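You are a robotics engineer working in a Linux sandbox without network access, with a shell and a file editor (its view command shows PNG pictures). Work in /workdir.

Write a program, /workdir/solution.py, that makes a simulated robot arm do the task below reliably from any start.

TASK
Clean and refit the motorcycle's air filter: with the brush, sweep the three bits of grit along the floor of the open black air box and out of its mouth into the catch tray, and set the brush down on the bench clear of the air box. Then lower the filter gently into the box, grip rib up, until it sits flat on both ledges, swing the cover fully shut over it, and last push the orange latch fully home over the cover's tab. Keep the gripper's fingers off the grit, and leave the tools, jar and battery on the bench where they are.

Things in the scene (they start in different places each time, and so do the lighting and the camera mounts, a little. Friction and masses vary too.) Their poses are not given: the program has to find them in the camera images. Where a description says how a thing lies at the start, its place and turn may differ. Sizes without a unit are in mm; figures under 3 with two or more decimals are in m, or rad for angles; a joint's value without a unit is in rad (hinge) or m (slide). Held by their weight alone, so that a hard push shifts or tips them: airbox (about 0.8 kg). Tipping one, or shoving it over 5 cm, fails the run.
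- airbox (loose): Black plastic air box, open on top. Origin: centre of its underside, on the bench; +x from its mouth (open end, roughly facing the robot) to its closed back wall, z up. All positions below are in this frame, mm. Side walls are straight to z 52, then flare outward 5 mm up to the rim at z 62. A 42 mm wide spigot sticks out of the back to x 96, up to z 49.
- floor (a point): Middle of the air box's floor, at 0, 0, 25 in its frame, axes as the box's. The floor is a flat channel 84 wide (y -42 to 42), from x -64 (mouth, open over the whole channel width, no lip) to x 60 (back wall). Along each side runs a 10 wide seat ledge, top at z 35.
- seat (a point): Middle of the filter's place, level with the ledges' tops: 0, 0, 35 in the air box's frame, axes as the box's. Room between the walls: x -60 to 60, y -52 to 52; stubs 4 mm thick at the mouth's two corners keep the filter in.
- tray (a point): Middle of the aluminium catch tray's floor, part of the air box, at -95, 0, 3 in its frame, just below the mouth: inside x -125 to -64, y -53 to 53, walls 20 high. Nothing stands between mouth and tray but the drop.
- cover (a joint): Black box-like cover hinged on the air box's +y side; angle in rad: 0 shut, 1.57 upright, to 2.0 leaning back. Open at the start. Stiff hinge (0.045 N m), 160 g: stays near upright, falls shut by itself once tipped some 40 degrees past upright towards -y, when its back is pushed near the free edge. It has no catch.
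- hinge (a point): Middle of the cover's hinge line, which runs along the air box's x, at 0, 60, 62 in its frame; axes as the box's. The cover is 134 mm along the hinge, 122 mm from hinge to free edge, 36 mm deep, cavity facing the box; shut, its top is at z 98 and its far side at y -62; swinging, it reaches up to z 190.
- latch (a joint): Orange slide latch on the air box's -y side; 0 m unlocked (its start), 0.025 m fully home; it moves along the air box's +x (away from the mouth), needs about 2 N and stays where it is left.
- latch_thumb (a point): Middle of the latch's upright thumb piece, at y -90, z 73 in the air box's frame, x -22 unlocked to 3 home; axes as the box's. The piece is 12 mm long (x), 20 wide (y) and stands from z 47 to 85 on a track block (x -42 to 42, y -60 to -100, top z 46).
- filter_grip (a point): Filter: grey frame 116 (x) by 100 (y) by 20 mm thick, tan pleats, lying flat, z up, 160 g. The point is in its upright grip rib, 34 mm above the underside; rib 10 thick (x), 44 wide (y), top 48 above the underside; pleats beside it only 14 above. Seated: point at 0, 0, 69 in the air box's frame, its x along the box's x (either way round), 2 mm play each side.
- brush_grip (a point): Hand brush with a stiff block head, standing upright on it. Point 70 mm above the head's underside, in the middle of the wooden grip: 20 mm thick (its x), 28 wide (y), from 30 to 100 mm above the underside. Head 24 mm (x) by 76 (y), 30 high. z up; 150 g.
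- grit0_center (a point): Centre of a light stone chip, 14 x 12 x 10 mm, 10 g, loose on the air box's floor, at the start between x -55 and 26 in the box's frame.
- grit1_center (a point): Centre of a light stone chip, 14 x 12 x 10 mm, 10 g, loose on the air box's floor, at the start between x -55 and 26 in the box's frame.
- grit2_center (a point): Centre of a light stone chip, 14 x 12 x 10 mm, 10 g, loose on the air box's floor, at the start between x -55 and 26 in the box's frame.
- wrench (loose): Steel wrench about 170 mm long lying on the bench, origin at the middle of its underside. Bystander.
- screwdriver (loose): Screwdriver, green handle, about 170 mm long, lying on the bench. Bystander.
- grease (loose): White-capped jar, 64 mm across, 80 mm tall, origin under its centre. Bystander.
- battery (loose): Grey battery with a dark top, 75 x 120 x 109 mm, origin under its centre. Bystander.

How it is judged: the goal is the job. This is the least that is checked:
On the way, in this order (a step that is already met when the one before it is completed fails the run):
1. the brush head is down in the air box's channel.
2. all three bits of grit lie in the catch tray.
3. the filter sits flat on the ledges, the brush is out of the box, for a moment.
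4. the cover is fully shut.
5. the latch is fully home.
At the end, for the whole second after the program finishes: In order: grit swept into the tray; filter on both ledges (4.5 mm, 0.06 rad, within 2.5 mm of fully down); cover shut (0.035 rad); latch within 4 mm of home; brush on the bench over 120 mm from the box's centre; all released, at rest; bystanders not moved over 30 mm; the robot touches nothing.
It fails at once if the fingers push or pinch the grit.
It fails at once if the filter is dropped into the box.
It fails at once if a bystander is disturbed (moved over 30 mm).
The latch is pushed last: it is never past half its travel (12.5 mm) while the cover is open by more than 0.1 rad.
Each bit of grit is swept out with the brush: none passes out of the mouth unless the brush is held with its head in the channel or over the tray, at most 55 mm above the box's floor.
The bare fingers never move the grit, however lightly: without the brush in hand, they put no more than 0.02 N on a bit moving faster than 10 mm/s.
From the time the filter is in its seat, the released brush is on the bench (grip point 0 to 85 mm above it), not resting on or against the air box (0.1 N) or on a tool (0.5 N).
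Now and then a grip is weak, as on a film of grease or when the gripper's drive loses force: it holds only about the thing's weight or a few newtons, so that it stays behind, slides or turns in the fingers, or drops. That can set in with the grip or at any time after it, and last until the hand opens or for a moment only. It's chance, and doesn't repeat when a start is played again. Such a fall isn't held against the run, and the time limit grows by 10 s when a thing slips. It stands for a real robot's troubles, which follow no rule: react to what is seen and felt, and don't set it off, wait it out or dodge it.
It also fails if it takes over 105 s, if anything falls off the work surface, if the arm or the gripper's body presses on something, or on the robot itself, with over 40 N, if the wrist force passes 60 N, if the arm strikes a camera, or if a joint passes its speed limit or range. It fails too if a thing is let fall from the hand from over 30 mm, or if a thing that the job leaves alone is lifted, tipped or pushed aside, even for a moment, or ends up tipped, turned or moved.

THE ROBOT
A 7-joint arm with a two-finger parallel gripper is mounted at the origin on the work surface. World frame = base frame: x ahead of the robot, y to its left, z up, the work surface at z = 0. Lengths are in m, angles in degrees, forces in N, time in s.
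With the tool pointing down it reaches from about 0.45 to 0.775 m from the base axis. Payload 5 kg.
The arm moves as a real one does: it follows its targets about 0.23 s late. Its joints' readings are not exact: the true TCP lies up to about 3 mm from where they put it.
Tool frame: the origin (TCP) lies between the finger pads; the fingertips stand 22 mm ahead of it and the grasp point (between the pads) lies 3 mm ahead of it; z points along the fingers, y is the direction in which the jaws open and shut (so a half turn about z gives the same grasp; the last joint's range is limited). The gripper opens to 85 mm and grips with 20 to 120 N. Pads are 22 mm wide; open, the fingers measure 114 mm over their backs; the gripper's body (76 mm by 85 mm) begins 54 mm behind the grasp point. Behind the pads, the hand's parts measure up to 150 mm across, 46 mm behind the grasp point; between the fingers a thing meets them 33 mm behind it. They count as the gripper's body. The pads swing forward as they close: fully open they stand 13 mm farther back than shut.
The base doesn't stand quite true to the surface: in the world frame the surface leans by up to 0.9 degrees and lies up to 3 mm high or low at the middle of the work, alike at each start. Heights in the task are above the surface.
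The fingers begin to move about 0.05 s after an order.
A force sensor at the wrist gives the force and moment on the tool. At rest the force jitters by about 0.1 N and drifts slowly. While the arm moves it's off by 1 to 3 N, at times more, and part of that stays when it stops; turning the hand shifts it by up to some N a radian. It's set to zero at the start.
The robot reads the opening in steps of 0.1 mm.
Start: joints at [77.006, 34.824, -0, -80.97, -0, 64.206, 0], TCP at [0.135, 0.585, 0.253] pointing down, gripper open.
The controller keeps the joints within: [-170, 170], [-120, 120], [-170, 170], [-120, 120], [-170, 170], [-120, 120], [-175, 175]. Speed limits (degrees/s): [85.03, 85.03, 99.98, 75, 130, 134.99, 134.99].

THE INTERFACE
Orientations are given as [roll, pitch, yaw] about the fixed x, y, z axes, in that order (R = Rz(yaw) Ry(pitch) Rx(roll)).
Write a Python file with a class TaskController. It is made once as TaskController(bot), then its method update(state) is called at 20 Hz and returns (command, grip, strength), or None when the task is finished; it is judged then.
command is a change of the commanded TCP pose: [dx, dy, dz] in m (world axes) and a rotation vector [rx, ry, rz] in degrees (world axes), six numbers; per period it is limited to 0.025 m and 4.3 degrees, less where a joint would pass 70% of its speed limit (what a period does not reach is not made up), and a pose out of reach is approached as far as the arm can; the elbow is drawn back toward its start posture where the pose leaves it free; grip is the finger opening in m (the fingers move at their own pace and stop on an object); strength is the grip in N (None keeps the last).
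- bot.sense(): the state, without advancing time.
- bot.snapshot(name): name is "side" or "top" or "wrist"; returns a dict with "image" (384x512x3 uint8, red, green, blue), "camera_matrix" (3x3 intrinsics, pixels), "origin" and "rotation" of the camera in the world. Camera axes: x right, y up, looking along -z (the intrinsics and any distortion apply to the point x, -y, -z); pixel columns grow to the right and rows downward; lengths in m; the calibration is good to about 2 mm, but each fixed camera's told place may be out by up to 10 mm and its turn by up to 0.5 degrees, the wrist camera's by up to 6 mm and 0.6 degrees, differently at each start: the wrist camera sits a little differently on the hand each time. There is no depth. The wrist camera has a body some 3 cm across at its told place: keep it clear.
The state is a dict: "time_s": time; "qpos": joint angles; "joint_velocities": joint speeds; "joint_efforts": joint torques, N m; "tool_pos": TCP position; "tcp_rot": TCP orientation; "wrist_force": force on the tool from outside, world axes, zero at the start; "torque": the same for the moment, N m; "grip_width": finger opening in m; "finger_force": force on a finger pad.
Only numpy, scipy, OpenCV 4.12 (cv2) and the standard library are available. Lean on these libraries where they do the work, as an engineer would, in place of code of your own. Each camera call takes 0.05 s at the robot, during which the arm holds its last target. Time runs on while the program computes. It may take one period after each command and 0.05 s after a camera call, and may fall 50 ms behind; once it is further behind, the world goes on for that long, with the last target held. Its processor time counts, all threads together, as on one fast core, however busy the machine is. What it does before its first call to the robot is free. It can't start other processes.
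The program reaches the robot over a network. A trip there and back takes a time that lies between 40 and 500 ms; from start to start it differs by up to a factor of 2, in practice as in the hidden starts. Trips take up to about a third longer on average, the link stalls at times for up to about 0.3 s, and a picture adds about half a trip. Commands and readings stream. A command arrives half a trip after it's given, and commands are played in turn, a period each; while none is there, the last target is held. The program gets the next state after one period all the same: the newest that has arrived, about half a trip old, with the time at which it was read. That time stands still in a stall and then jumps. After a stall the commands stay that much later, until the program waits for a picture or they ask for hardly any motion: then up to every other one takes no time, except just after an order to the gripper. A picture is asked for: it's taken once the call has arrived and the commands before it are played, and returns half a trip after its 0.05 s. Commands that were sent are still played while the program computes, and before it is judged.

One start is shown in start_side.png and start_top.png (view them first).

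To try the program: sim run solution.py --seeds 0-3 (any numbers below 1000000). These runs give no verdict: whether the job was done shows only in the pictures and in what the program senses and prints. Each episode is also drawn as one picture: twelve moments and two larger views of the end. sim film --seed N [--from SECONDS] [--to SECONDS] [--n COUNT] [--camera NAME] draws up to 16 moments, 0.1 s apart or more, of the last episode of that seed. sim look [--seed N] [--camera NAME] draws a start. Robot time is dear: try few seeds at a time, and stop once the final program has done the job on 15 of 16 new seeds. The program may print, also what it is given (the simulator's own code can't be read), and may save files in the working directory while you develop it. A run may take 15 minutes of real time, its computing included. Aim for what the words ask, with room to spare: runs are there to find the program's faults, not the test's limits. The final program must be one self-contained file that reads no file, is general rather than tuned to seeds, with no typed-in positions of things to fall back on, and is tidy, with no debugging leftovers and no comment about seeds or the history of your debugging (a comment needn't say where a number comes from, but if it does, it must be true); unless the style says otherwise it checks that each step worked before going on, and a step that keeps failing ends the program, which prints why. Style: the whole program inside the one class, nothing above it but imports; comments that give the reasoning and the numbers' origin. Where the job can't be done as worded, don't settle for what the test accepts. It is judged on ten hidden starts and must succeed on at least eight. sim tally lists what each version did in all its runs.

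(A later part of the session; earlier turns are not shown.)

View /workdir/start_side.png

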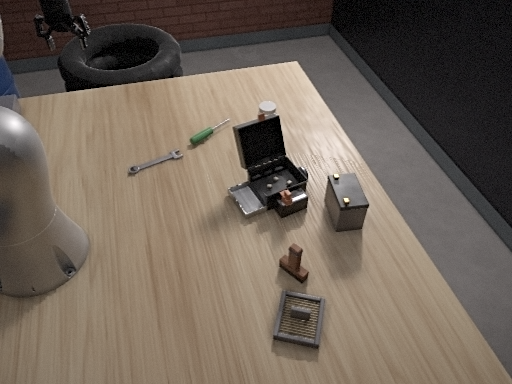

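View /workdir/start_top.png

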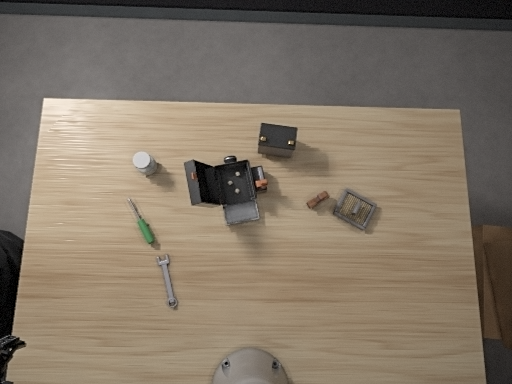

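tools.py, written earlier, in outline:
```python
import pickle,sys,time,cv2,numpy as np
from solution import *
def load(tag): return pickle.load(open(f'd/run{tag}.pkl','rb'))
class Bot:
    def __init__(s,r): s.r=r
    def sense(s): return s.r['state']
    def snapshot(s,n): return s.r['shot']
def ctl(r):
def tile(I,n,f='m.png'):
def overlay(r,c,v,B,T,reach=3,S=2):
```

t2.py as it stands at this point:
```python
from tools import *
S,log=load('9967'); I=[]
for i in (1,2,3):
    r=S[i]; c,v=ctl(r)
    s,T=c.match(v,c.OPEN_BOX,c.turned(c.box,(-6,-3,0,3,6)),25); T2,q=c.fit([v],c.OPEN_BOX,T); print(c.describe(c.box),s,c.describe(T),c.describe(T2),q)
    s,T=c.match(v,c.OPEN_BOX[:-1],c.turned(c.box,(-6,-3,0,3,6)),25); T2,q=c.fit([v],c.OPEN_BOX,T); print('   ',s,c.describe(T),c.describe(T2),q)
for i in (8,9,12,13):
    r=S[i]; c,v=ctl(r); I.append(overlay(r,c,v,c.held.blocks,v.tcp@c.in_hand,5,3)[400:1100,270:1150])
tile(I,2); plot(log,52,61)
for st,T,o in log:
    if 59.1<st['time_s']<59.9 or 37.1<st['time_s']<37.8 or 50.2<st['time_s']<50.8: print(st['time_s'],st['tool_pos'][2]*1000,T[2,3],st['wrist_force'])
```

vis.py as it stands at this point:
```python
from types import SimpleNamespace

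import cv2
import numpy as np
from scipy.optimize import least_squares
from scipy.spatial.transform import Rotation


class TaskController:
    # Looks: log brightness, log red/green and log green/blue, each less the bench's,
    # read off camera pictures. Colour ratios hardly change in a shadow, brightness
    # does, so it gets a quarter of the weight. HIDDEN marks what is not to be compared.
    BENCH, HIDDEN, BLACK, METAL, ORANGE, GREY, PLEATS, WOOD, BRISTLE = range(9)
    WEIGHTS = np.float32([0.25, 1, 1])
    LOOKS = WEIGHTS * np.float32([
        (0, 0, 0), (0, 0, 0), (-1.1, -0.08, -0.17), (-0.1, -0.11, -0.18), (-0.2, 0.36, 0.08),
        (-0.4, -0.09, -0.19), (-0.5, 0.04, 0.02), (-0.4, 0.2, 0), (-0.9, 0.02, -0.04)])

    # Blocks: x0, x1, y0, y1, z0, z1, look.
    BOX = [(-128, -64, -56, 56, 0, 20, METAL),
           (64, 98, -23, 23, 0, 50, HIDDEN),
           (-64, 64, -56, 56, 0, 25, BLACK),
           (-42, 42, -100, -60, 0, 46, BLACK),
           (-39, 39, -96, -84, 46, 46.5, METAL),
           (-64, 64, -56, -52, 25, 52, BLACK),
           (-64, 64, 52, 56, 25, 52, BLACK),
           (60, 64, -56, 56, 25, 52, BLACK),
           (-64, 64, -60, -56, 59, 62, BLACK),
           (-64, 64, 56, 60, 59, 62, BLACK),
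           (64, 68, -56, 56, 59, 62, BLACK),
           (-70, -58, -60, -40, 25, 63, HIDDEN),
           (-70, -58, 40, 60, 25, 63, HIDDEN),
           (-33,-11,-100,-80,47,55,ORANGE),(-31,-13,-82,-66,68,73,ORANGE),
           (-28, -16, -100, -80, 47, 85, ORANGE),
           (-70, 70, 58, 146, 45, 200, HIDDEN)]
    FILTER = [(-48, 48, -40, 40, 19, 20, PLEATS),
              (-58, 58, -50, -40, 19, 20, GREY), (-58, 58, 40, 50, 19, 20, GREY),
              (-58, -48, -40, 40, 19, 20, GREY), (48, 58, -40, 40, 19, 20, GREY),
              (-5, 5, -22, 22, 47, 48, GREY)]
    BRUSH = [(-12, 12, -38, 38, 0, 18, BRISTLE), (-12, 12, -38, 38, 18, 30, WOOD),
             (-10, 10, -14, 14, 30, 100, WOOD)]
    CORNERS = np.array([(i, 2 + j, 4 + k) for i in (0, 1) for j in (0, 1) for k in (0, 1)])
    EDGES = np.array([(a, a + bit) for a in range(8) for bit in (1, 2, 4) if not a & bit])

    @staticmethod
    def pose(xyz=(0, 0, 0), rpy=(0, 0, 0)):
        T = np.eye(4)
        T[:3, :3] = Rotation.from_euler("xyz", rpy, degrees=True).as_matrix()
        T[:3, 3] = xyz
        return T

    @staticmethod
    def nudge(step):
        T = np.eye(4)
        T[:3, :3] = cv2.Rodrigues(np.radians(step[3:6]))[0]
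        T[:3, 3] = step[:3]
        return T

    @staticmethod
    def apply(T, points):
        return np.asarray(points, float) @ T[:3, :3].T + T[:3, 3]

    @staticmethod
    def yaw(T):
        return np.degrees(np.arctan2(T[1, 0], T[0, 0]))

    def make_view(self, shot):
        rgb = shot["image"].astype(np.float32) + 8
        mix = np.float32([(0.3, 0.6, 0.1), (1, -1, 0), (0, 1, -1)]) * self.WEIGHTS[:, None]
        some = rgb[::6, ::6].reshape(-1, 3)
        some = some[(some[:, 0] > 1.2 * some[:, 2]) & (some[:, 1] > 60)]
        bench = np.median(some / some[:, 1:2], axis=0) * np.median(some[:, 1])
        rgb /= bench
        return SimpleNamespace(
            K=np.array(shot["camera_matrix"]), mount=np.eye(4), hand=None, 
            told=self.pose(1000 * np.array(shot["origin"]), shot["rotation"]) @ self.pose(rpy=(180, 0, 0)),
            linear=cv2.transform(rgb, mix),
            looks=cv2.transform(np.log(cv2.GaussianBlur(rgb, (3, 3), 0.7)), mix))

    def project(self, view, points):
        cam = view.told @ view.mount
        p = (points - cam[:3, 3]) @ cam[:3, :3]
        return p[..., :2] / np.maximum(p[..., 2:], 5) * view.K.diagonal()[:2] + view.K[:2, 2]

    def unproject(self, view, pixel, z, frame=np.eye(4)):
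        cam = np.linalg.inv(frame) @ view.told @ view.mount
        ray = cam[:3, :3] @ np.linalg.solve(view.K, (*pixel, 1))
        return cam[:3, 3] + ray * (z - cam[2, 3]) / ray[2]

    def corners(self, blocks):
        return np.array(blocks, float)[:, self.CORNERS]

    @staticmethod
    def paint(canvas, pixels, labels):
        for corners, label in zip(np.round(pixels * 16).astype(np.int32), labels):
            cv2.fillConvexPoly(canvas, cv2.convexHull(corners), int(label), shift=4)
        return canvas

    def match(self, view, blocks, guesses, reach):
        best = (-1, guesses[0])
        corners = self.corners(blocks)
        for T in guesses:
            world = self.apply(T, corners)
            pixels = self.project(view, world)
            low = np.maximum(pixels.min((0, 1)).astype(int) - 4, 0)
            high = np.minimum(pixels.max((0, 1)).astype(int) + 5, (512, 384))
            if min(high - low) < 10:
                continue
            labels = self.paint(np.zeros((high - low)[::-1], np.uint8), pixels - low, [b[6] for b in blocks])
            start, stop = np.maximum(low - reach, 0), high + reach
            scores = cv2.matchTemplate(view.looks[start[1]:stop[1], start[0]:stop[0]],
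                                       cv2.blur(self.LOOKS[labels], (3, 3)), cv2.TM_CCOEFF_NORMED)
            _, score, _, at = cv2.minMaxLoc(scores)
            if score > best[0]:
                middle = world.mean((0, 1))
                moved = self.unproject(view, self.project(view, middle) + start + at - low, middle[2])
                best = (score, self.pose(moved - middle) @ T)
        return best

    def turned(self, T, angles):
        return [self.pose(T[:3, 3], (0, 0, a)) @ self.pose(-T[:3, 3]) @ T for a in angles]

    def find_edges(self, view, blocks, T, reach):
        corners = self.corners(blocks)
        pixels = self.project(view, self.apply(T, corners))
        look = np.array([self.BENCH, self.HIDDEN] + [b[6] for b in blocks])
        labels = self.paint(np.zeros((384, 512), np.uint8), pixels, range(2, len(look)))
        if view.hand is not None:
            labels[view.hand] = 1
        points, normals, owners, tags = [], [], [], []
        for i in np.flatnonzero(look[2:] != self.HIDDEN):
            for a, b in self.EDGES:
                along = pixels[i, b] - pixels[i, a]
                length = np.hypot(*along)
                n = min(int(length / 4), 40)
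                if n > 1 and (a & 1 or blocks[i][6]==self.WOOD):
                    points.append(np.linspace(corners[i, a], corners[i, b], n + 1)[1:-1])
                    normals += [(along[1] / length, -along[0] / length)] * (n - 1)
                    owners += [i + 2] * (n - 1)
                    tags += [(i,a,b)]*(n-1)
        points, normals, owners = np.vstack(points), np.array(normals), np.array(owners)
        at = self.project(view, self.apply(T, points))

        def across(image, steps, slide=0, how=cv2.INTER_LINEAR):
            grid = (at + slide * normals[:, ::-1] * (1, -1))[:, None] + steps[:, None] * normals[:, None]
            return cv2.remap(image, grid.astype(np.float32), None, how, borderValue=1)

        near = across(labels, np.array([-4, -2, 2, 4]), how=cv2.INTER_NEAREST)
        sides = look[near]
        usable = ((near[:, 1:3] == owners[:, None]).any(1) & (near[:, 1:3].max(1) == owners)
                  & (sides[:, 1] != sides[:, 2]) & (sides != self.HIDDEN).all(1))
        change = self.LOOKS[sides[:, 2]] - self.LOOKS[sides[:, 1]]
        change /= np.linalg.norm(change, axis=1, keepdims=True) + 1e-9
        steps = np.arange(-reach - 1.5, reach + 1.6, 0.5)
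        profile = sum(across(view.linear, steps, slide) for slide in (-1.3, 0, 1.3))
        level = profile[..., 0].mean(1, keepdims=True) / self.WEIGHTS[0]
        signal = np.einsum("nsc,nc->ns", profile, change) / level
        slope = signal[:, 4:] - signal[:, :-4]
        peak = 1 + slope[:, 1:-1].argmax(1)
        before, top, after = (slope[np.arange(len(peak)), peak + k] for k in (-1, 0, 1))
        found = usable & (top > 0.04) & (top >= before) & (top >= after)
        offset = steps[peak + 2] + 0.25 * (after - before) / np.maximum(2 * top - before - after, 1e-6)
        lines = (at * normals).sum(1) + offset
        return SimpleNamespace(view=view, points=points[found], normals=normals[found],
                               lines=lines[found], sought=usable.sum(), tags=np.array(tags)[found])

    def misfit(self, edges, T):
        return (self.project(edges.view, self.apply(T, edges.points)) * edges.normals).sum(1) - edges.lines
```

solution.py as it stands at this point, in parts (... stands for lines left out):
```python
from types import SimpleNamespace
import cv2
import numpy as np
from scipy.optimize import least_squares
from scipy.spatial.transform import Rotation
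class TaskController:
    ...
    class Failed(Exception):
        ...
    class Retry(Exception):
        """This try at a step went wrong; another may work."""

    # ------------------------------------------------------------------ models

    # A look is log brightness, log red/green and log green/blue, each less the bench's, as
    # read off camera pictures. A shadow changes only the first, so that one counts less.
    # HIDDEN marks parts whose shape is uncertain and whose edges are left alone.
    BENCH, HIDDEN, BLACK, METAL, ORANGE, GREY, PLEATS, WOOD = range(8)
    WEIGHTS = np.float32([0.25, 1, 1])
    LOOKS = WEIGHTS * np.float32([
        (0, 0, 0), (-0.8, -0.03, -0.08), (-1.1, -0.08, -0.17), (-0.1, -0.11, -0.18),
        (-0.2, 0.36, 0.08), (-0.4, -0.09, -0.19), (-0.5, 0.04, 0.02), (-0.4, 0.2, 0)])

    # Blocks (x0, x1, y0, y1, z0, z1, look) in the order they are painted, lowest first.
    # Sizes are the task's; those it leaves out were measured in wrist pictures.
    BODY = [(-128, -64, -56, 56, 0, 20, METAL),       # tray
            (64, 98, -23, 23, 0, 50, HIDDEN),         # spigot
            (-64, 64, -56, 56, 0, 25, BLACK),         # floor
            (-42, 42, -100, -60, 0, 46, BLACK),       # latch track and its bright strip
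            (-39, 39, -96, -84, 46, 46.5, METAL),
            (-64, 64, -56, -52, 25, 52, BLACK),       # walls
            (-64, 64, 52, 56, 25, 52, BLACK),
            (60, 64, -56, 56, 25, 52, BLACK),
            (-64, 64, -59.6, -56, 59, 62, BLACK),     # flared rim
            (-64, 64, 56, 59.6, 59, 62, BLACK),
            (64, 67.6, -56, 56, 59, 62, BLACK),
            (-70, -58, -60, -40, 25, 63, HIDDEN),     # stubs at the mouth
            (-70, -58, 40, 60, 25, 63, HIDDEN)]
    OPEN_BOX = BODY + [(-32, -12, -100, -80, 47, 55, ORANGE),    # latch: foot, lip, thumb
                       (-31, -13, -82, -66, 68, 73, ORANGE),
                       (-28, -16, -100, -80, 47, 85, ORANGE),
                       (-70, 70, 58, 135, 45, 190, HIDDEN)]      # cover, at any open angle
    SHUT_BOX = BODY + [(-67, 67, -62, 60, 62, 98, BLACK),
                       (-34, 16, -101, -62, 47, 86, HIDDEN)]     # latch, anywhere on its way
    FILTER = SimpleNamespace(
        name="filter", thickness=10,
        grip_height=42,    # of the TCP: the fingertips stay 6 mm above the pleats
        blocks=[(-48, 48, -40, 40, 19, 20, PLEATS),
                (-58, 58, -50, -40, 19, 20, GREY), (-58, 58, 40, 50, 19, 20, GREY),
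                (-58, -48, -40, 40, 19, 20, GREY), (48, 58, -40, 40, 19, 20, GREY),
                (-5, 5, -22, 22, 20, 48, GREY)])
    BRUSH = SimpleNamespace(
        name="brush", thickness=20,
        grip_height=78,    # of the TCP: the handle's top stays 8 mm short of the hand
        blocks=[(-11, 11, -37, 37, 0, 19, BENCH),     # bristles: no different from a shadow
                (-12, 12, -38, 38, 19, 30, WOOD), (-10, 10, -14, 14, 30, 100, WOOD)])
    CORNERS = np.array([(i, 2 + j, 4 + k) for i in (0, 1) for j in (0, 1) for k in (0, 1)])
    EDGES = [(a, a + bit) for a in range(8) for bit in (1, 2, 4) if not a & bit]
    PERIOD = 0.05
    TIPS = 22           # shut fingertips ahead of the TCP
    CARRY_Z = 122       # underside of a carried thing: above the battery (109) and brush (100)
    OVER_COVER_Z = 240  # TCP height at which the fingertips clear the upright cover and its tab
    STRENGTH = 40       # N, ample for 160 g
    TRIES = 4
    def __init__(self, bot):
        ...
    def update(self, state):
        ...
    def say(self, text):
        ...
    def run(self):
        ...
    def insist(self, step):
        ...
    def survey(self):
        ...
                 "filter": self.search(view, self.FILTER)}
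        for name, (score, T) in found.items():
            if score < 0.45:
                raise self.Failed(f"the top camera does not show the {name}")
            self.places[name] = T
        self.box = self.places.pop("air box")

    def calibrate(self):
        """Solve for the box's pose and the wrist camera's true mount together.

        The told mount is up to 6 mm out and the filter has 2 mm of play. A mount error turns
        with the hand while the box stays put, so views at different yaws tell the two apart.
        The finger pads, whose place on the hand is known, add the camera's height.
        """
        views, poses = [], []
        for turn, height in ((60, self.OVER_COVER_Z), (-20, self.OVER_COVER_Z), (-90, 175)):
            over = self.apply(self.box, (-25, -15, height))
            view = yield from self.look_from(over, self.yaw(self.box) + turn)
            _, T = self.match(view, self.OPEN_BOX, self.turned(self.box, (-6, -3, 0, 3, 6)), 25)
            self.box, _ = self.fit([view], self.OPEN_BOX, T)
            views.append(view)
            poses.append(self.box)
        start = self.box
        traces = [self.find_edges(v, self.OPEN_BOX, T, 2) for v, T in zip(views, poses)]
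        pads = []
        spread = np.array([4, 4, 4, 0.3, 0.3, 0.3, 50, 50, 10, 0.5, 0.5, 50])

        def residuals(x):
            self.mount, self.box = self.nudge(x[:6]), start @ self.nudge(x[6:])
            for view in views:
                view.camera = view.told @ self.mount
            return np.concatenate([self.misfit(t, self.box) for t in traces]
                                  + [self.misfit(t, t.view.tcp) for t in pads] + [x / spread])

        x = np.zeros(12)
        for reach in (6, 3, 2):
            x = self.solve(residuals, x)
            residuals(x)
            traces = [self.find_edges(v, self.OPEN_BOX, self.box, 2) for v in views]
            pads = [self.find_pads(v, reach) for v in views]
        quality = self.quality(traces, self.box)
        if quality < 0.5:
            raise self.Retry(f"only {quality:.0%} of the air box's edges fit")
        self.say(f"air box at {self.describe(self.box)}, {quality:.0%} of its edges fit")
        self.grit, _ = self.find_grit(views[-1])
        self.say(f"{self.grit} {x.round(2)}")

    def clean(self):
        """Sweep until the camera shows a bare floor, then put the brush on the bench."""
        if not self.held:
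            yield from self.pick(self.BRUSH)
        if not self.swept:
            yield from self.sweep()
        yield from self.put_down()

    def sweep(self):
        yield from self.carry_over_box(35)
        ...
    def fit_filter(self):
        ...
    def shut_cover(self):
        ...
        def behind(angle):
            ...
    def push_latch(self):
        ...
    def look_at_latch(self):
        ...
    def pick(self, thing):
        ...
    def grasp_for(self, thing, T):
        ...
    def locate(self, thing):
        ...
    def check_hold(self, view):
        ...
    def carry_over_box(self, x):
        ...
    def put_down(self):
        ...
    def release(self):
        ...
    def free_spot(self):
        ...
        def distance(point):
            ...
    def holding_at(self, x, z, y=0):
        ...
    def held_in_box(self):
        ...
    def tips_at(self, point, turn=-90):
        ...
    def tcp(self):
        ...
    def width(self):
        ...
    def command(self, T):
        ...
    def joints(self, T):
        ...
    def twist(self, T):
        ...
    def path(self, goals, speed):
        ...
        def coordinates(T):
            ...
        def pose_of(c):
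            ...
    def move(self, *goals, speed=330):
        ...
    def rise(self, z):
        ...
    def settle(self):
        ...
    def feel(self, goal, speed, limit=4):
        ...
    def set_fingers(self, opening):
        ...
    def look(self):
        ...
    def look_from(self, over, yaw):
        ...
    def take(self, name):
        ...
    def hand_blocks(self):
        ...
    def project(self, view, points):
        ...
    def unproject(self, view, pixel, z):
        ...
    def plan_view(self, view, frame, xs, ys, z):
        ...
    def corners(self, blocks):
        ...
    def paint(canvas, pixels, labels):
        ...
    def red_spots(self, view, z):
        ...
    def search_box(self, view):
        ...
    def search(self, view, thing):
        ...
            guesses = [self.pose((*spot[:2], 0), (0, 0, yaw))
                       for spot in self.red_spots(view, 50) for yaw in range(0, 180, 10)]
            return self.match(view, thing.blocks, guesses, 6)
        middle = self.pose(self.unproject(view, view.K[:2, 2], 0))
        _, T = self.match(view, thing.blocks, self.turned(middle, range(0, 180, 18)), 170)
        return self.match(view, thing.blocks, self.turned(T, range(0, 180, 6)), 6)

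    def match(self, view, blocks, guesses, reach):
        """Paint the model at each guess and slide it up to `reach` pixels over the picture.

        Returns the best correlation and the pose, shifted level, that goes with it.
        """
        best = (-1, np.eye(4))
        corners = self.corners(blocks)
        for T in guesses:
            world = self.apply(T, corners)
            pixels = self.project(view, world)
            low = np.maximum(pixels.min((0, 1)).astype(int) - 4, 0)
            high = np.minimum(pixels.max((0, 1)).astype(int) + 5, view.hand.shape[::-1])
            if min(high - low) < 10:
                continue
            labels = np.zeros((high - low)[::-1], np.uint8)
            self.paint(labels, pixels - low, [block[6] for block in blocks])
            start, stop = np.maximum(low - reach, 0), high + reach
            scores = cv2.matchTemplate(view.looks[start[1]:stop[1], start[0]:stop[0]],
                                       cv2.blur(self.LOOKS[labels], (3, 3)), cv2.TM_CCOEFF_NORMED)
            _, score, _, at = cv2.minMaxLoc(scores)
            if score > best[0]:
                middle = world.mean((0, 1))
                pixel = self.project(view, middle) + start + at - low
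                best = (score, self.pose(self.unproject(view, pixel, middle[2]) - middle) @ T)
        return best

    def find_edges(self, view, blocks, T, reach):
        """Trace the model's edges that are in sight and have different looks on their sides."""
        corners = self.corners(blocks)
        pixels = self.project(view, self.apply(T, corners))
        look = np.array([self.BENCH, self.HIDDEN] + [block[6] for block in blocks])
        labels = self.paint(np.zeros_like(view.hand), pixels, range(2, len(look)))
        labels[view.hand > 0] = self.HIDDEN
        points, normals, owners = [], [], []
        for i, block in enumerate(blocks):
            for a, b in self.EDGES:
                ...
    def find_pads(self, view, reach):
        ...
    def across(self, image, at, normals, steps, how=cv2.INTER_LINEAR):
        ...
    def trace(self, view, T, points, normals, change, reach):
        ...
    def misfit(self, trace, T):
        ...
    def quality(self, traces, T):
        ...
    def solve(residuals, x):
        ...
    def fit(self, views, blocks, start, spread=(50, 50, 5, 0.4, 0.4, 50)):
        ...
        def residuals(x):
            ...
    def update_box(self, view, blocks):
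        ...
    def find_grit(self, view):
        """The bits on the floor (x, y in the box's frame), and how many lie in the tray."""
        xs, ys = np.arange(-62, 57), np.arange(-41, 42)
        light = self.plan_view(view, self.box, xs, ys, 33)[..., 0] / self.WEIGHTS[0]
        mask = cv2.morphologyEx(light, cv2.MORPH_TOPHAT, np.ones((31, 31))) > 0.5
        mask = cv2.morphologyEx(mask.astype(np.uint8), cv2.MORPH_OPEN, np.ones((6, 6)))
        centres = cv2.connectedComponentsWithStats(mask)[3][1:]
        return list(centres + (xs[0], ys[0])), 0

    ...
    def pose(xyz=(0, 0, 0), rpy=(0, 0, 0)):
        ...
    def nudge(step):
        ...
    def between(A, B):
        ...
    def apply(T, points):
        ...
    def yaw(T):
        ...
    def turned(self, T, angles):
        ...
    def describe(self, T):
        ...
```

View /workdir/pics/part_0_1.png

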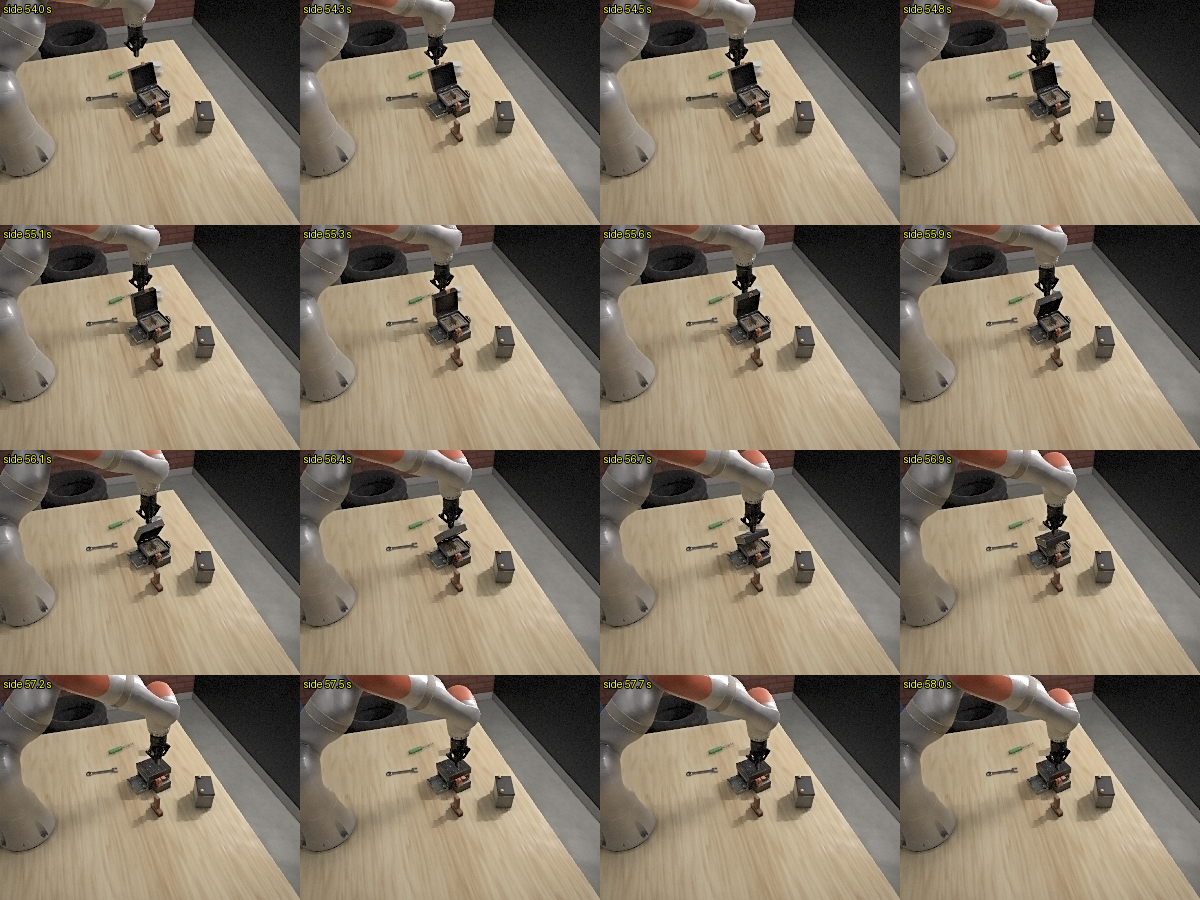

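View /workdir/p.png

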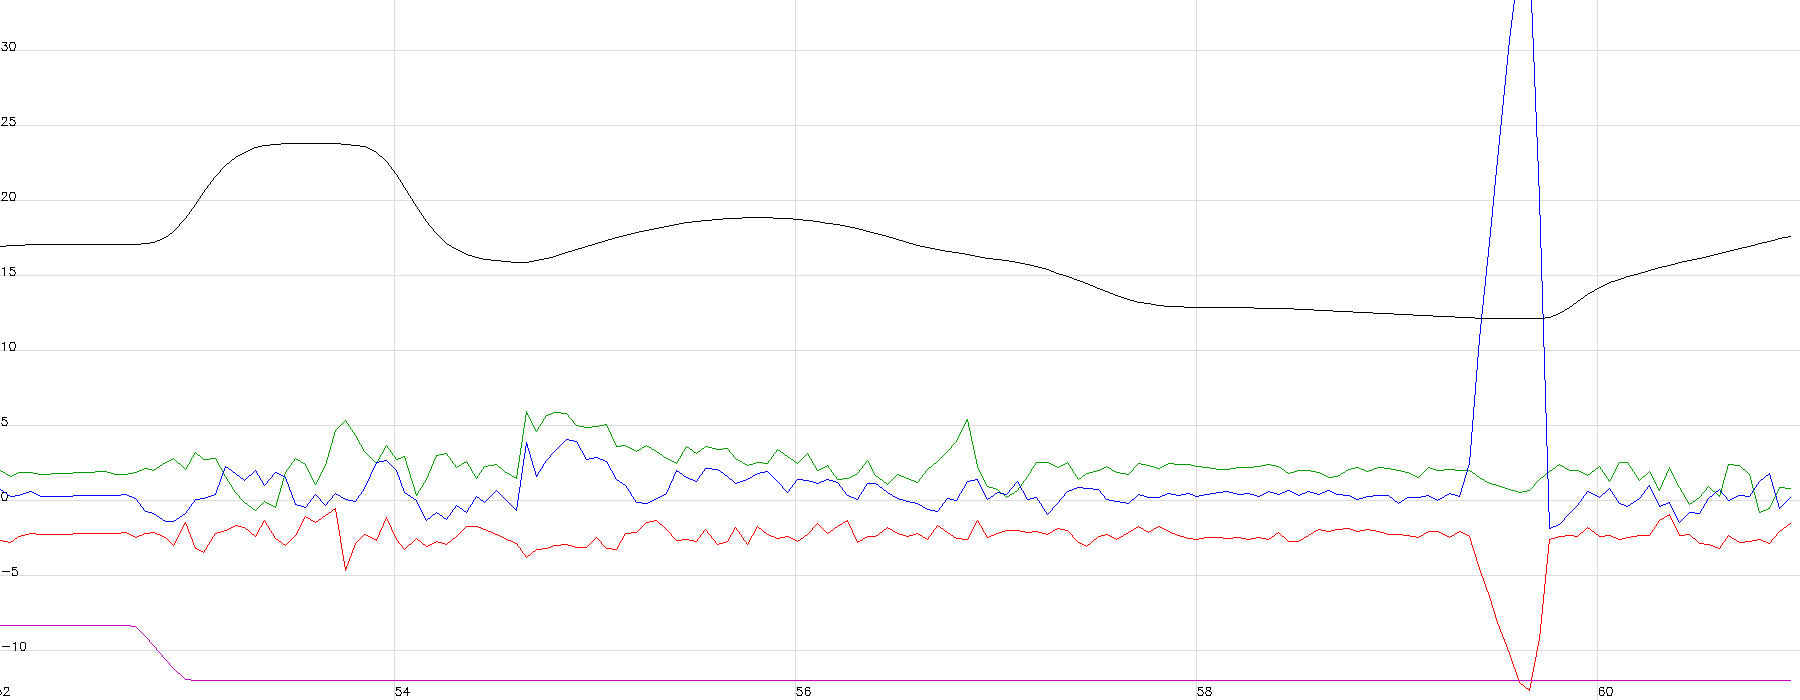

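```bash
cd /workdir; cat > ed.py <<'E'
import re
class Ed:
    def __init__(s): s.s=open('solution.py').read()
    def r(s,a,b):
        assert s.s.count(a)==1,(s.s.count(a),a); s.s=s.s.replace(a,b)
    def f(s,name,new):
        m=re.search(r'^    def %s\(.*?(?=^    def |^    @|^    # ---|\Z)'%name,s.s,re.S|re.M); s.s=s.s[:m.start()]+(new.strip('\n')+'\n\n' if new else '')+s.s[m.end():]
    def w(s): open('solution.py','w').write(s.s.rstrip()+'\n')
E
python3 - <<'E'
from ed import *
e=Ed()
e.f('match','''
    def match(self, view, blocks, guesses, reach):
        """Paint the model at each guess and slide it up to `reach` pixels over the picture.

        Returns the best correlation and the pose, shifted level, that goes with it.
        """
        best = (-1, np.eye(4))
        corners, look = self.corners(blocks), np.array([block[6] for block in blocks])
        step = 1 if view.tcp is None else 2    # half the wrist camera's detail is plenty here
        picture, reach = view.looks[::step, ::step], reach // step
        for T in guesses:
            world = self.apply(T, corners)
            pixels = self.project(view, world) / step
            known = pixels[look != self.HIDDEN].astype(int)
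            low = np.maximum(known.min((0, 1)) - 4, 0)
            high = np.minimum(known.max((0, 1)) + 5, picture.shape[1::-1])
            if min(high - low) < 10:
                continue
            labels = self.paint(np.zeros((high - low)[::-1], np.uint8), pixels - low, look)
            mask = np.uint8(labels != self.HIDDEN) if self.HIDDEN in look else None
            start, stop = np.maximum(low - reach, 0), high + reach
            scores = cv2.matchTemplate(picture[start[1]:stop[1], start[0]:stop[0]],
                                       cv2.blur(self.LOOKS[labels], (3, 3)),
                                       cv2.TM_CCOEFF_NORMED, mask=mask)
            _, score, _, at = cv2.minMaxLoc(np.nan_to_num(scores, posinf=0))
            if score > best[0] and labels.any():
                middle = world.mean((0, 1))
                pixel = self.project(view, middle) + step * (start + at - low)
                best = (score, self.pose(self.unproject(view, pixel, middle[2]) - middle) @ T)
        return best
''')
e.r("PLEATS, WOOD = range(8)","PLEATS, WOOD, BLUE = range(9)")
e.r("(-0.4, 0.2, 0)])","(-0.4, 0.2, 0),\n        (-0.6, -0.15, -0.35)])")
e.f('calibrate','''
    def calibrate(self):
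        """Solve for the box's pose and the wrist camera's true mount together.

        The told mount is up to 6 mm out and the filter has 2 mm of play. A mount error turns
        with the hand while the box stays put, so views at different yaws tell the two apart.
        The finger pads, whose place on the hand is known, add the camera's height.
        """
        yield from self.rise(self.OVER_COVER_Z)
        views = []
        for turn, height in ((70, self.OVER_COVER_Z), (-10, self.OVER_COVER_Z), (-90, 175)):
            over = self.apply(self.box, (-25, -25, height))
            views.append((yield from self.look_from(over, self.yaw(self.box) + turn)))
        quality = self.adjust(views)
        if quality < 0.6:
            raise self.Retry(f"only {quality:.0%} of the air box's edges fit")
        self.grit = self.find_grit(views[-1])
        self.say(f"air box at {self.describe(self.box)}, {quality:.0%} of its edges fit; "
                 f"grit at x {[round(x) for x, _ in self.grit]}")

    def adjust(self, views):
        """Bundle adjustment of the mount and the box's pose; returns the fit's quality."""
        traces, pads = [], []
        for view in views:
            guesses = self.turned(self.box, range(-9, 10, 3))
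            _, start = self.match(view, self.OPEN_BOX, guesses, 36)
            T, _ = self.fit([view], self.OPEN_BOX, start)
            traces.append(self.find_edges(view, self.OPEN_BOX, T, 2))
        spread = np.array([3, 3, 3, 0.3, 0.3, 0.3, 50, 50, 10, 0.4, 0.4, 50])

        def residuals(x):
            self.mount, self.box = self.nudge(x[:6]), start @ self.nudge(x[6:])
            for view in views:
                view.camera = view.told @ self.mount
            return np.concatenate([self.misfit(t, self.box) for t in traces]
                                  + [self.misfit(t, t.view.tcp) for t in pads] + [x / spread])

        x = np.zeros(12)
        for reach in (6, 3, 2):
            x = self.solve(residuals, x)
            residuals(x)
            traces = [self.find_edges(view, self.OPEN_BOX, self.box, 2) for view in views]
            pads = [self.find_pads(view, reach) for view in views]
        return self.quality(traces, self.box)
''')
e.r("(xs[0], ys[0])), 0","(xs[0], ys[0]))")
e.w()
E
cat > t2.py <<'E'
from tools import *
S,log=load('9967'); I=[]
for ids in ((4,5,6),(1,2,3)):
    c,v=ctl(S[2]); c.box=S[1]['box']
    V=[ctl(dict(S[i],mount=np.eye(4)))[1] for i in ids]
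    t=time.time(); print(c.adjust(V),time.time()-t,c.describe(c.box),c.box[:3,2]*57.3,c.between(np.eye(4),c.mount))
    for v in V: p=c.find_pads(v,3); print(c.misfit(p,v.tcp).round(1))
m=c.mount
c,v=ctl(dict(S[7],mount=m)); T,q=c.fit([v],c.BRUSH.blocks,S[8]['places']['brush']); print(c.describe(T),q)
c,v=ctl(dict(S[11],mount=m)); T2,q=c.fit([v],c.FILTER.blocks,S[12]['places']['filter']); print(c.describe(T2),q)
G=S[8]['places']['brush']@np.linalg.inv(S[8]['in_hand']); T[2,3]=3.5
for i in (8,9):
    c,v=ctl(dict(S[i],mount=m)); H=v.tcp@np.linalg.inv(G)@T
    zs=np.arange(78,101,1.); p=c.project(v,c.apply(H,[(0,14*np.sign(H[:3,1]@v.tcp[:3,0]),z) for z in zs])); print([(int(z),round(float(v.looks[int(b+.5),int(a+.5),1]),2)) for z,(a,b) in zip(zs,p)])
    zs=np.arange(0,42,3.); p=c.project(v,c.apply(H,[(0,38*np.sign(H[:3,1]@v.tcp[:3,0]),z) for z in zs])); print([(int(z),round(float(v.looks[int(b+.5),int(a+.5),1]),2)) for z,(a,b) in zip(zs,p)])
cv2.imwrite('m.png',np.hstack([cv2.resize(S[15]['shot']['image'][170:290,300:430,::-1],None,fx=7,fy=7,interpolation=2),cv2.resize(S[10]['shot']['image'][125:245,140:270,::-1],None,fx=7,fy=7,interpolation=2)]))
E
python3 t2.py
```

View /workdir/m.png

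```text
0.8747591522157996 0.38719725608825684 (622.9, 148.3, 0.4), yaw 14.6 [-0.4   0.76 57.29] (array([ 5.69, -2.16,  0.24]), array([ 0.35, -0.13,  0.2 ]))
[ 0.2 -0.  -0.1 -0.  -0.   0.1  0.1  0.1 -0.   0.   0.  -0.1  0.1  0.   0.2  0.1  0.  -0.1  0.1  0.2  0.2  0.2  0.4  0.3]
[ 0.2 -0.1  0.1 -0.1  0.   0.3  0.3  0.2  0.2  0.1  0.2  0.1 -0.  -0.1 -0.3  0.  -0.1 -0.3 -0.1 -0.  -0.   0.   0.2  0.1]
[ 0.1 -0.1 -0.2  0.  -0.1 -0.2  0.1  0.2  0.3  0.2  0.4  0.4]
0.8414414414414414 0.38773155212402344 (622.8, 148.6, 0.5), yaw 14.8 [-0.41  0.61 57.3 ] (array([ 5.17, -2.6 ,  0.17]), array([0.29, 0.01, 0.12]))
[-0.2 -0.4 -0.2 -0.4 -0.3 -0.3 -0.1 -0.1 -0.1 -0.2 -0.1 -0.3  0.4  0.2  0.2  0.4  0.2  0.2  0.5  0.5  0.5  0.5  0.7  0.6]
[ 0.8  0.8  0.6  0.8  0.3  0.3  0.6  0.7  0.6  0.6  0.7  0.6 -0.1 -0.3 -0.4 -0.1 -0.3 -0.4 -0.   0.   0.   0.   0.1  0.1]
[-0.  -0.3 -0.3 -0.1 -0.3 -0.4  0.2  0.3  0.3  0.4  0.3  0.4]
(517.0, -390.0, -1.0), yaw 144.5 0.7866666666666666
(628.8, -288.6, 4.4), yaw 163.9 0.990909090909091
[(78, 0.19), (79, 0.2), (80, 0.2), (81, 0.2), (82, 0.2), (83, 0.2), (84, 0.19), (85, 0.18), (86, 0.16), (87, 0.13), (88, 0.02), (89, -0.02), (90, -0.05), (91, -0.09), (92, -0.09), (93, -0.1), (94, -0.08), (95, -0.05), (96, -0.0), (97, 0.1), (98, 0.14), (99, 0.18), (100, 0.19)]
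[(0, 0.03), (3, 0.03), (6, 0.03), (9, 0.04), (12, 0.05), (15, 0.06), (18, 0.07), (21, 0.08), (24, 0.1), (27, 0.11), (30, 0.11), (33, 0.13), (36, 0.15), (39, 0.14)]
[(78, 0.19), (79, 0.19), (80, 0.18), (81, 0.18), (82, 0.17), (83, 0.17), (84, 0.17), (85, 0.16), (86, 0.14), (87, 0.11), (88, 0.03), (89, -0.01), (90, -0.05), (91, -0.09), (92, -0.09), (93, -0.1), (94, -0.09), (95, -0.05), (96, 0.0), (97, 0.12), (98, 0.16), (99, 0.21), (100, 0.21)]
[(0, 0.0), (3, 0.01), (6, 0.02), (9, 0.04), (12, 0.07), (15, 0.1), (18, 0.12), (21, 0.15), (24, 0.19), (27, 0.23), (30, 0.24), (33, 0.21), (36, 0.19), (39, 0.19)]
```

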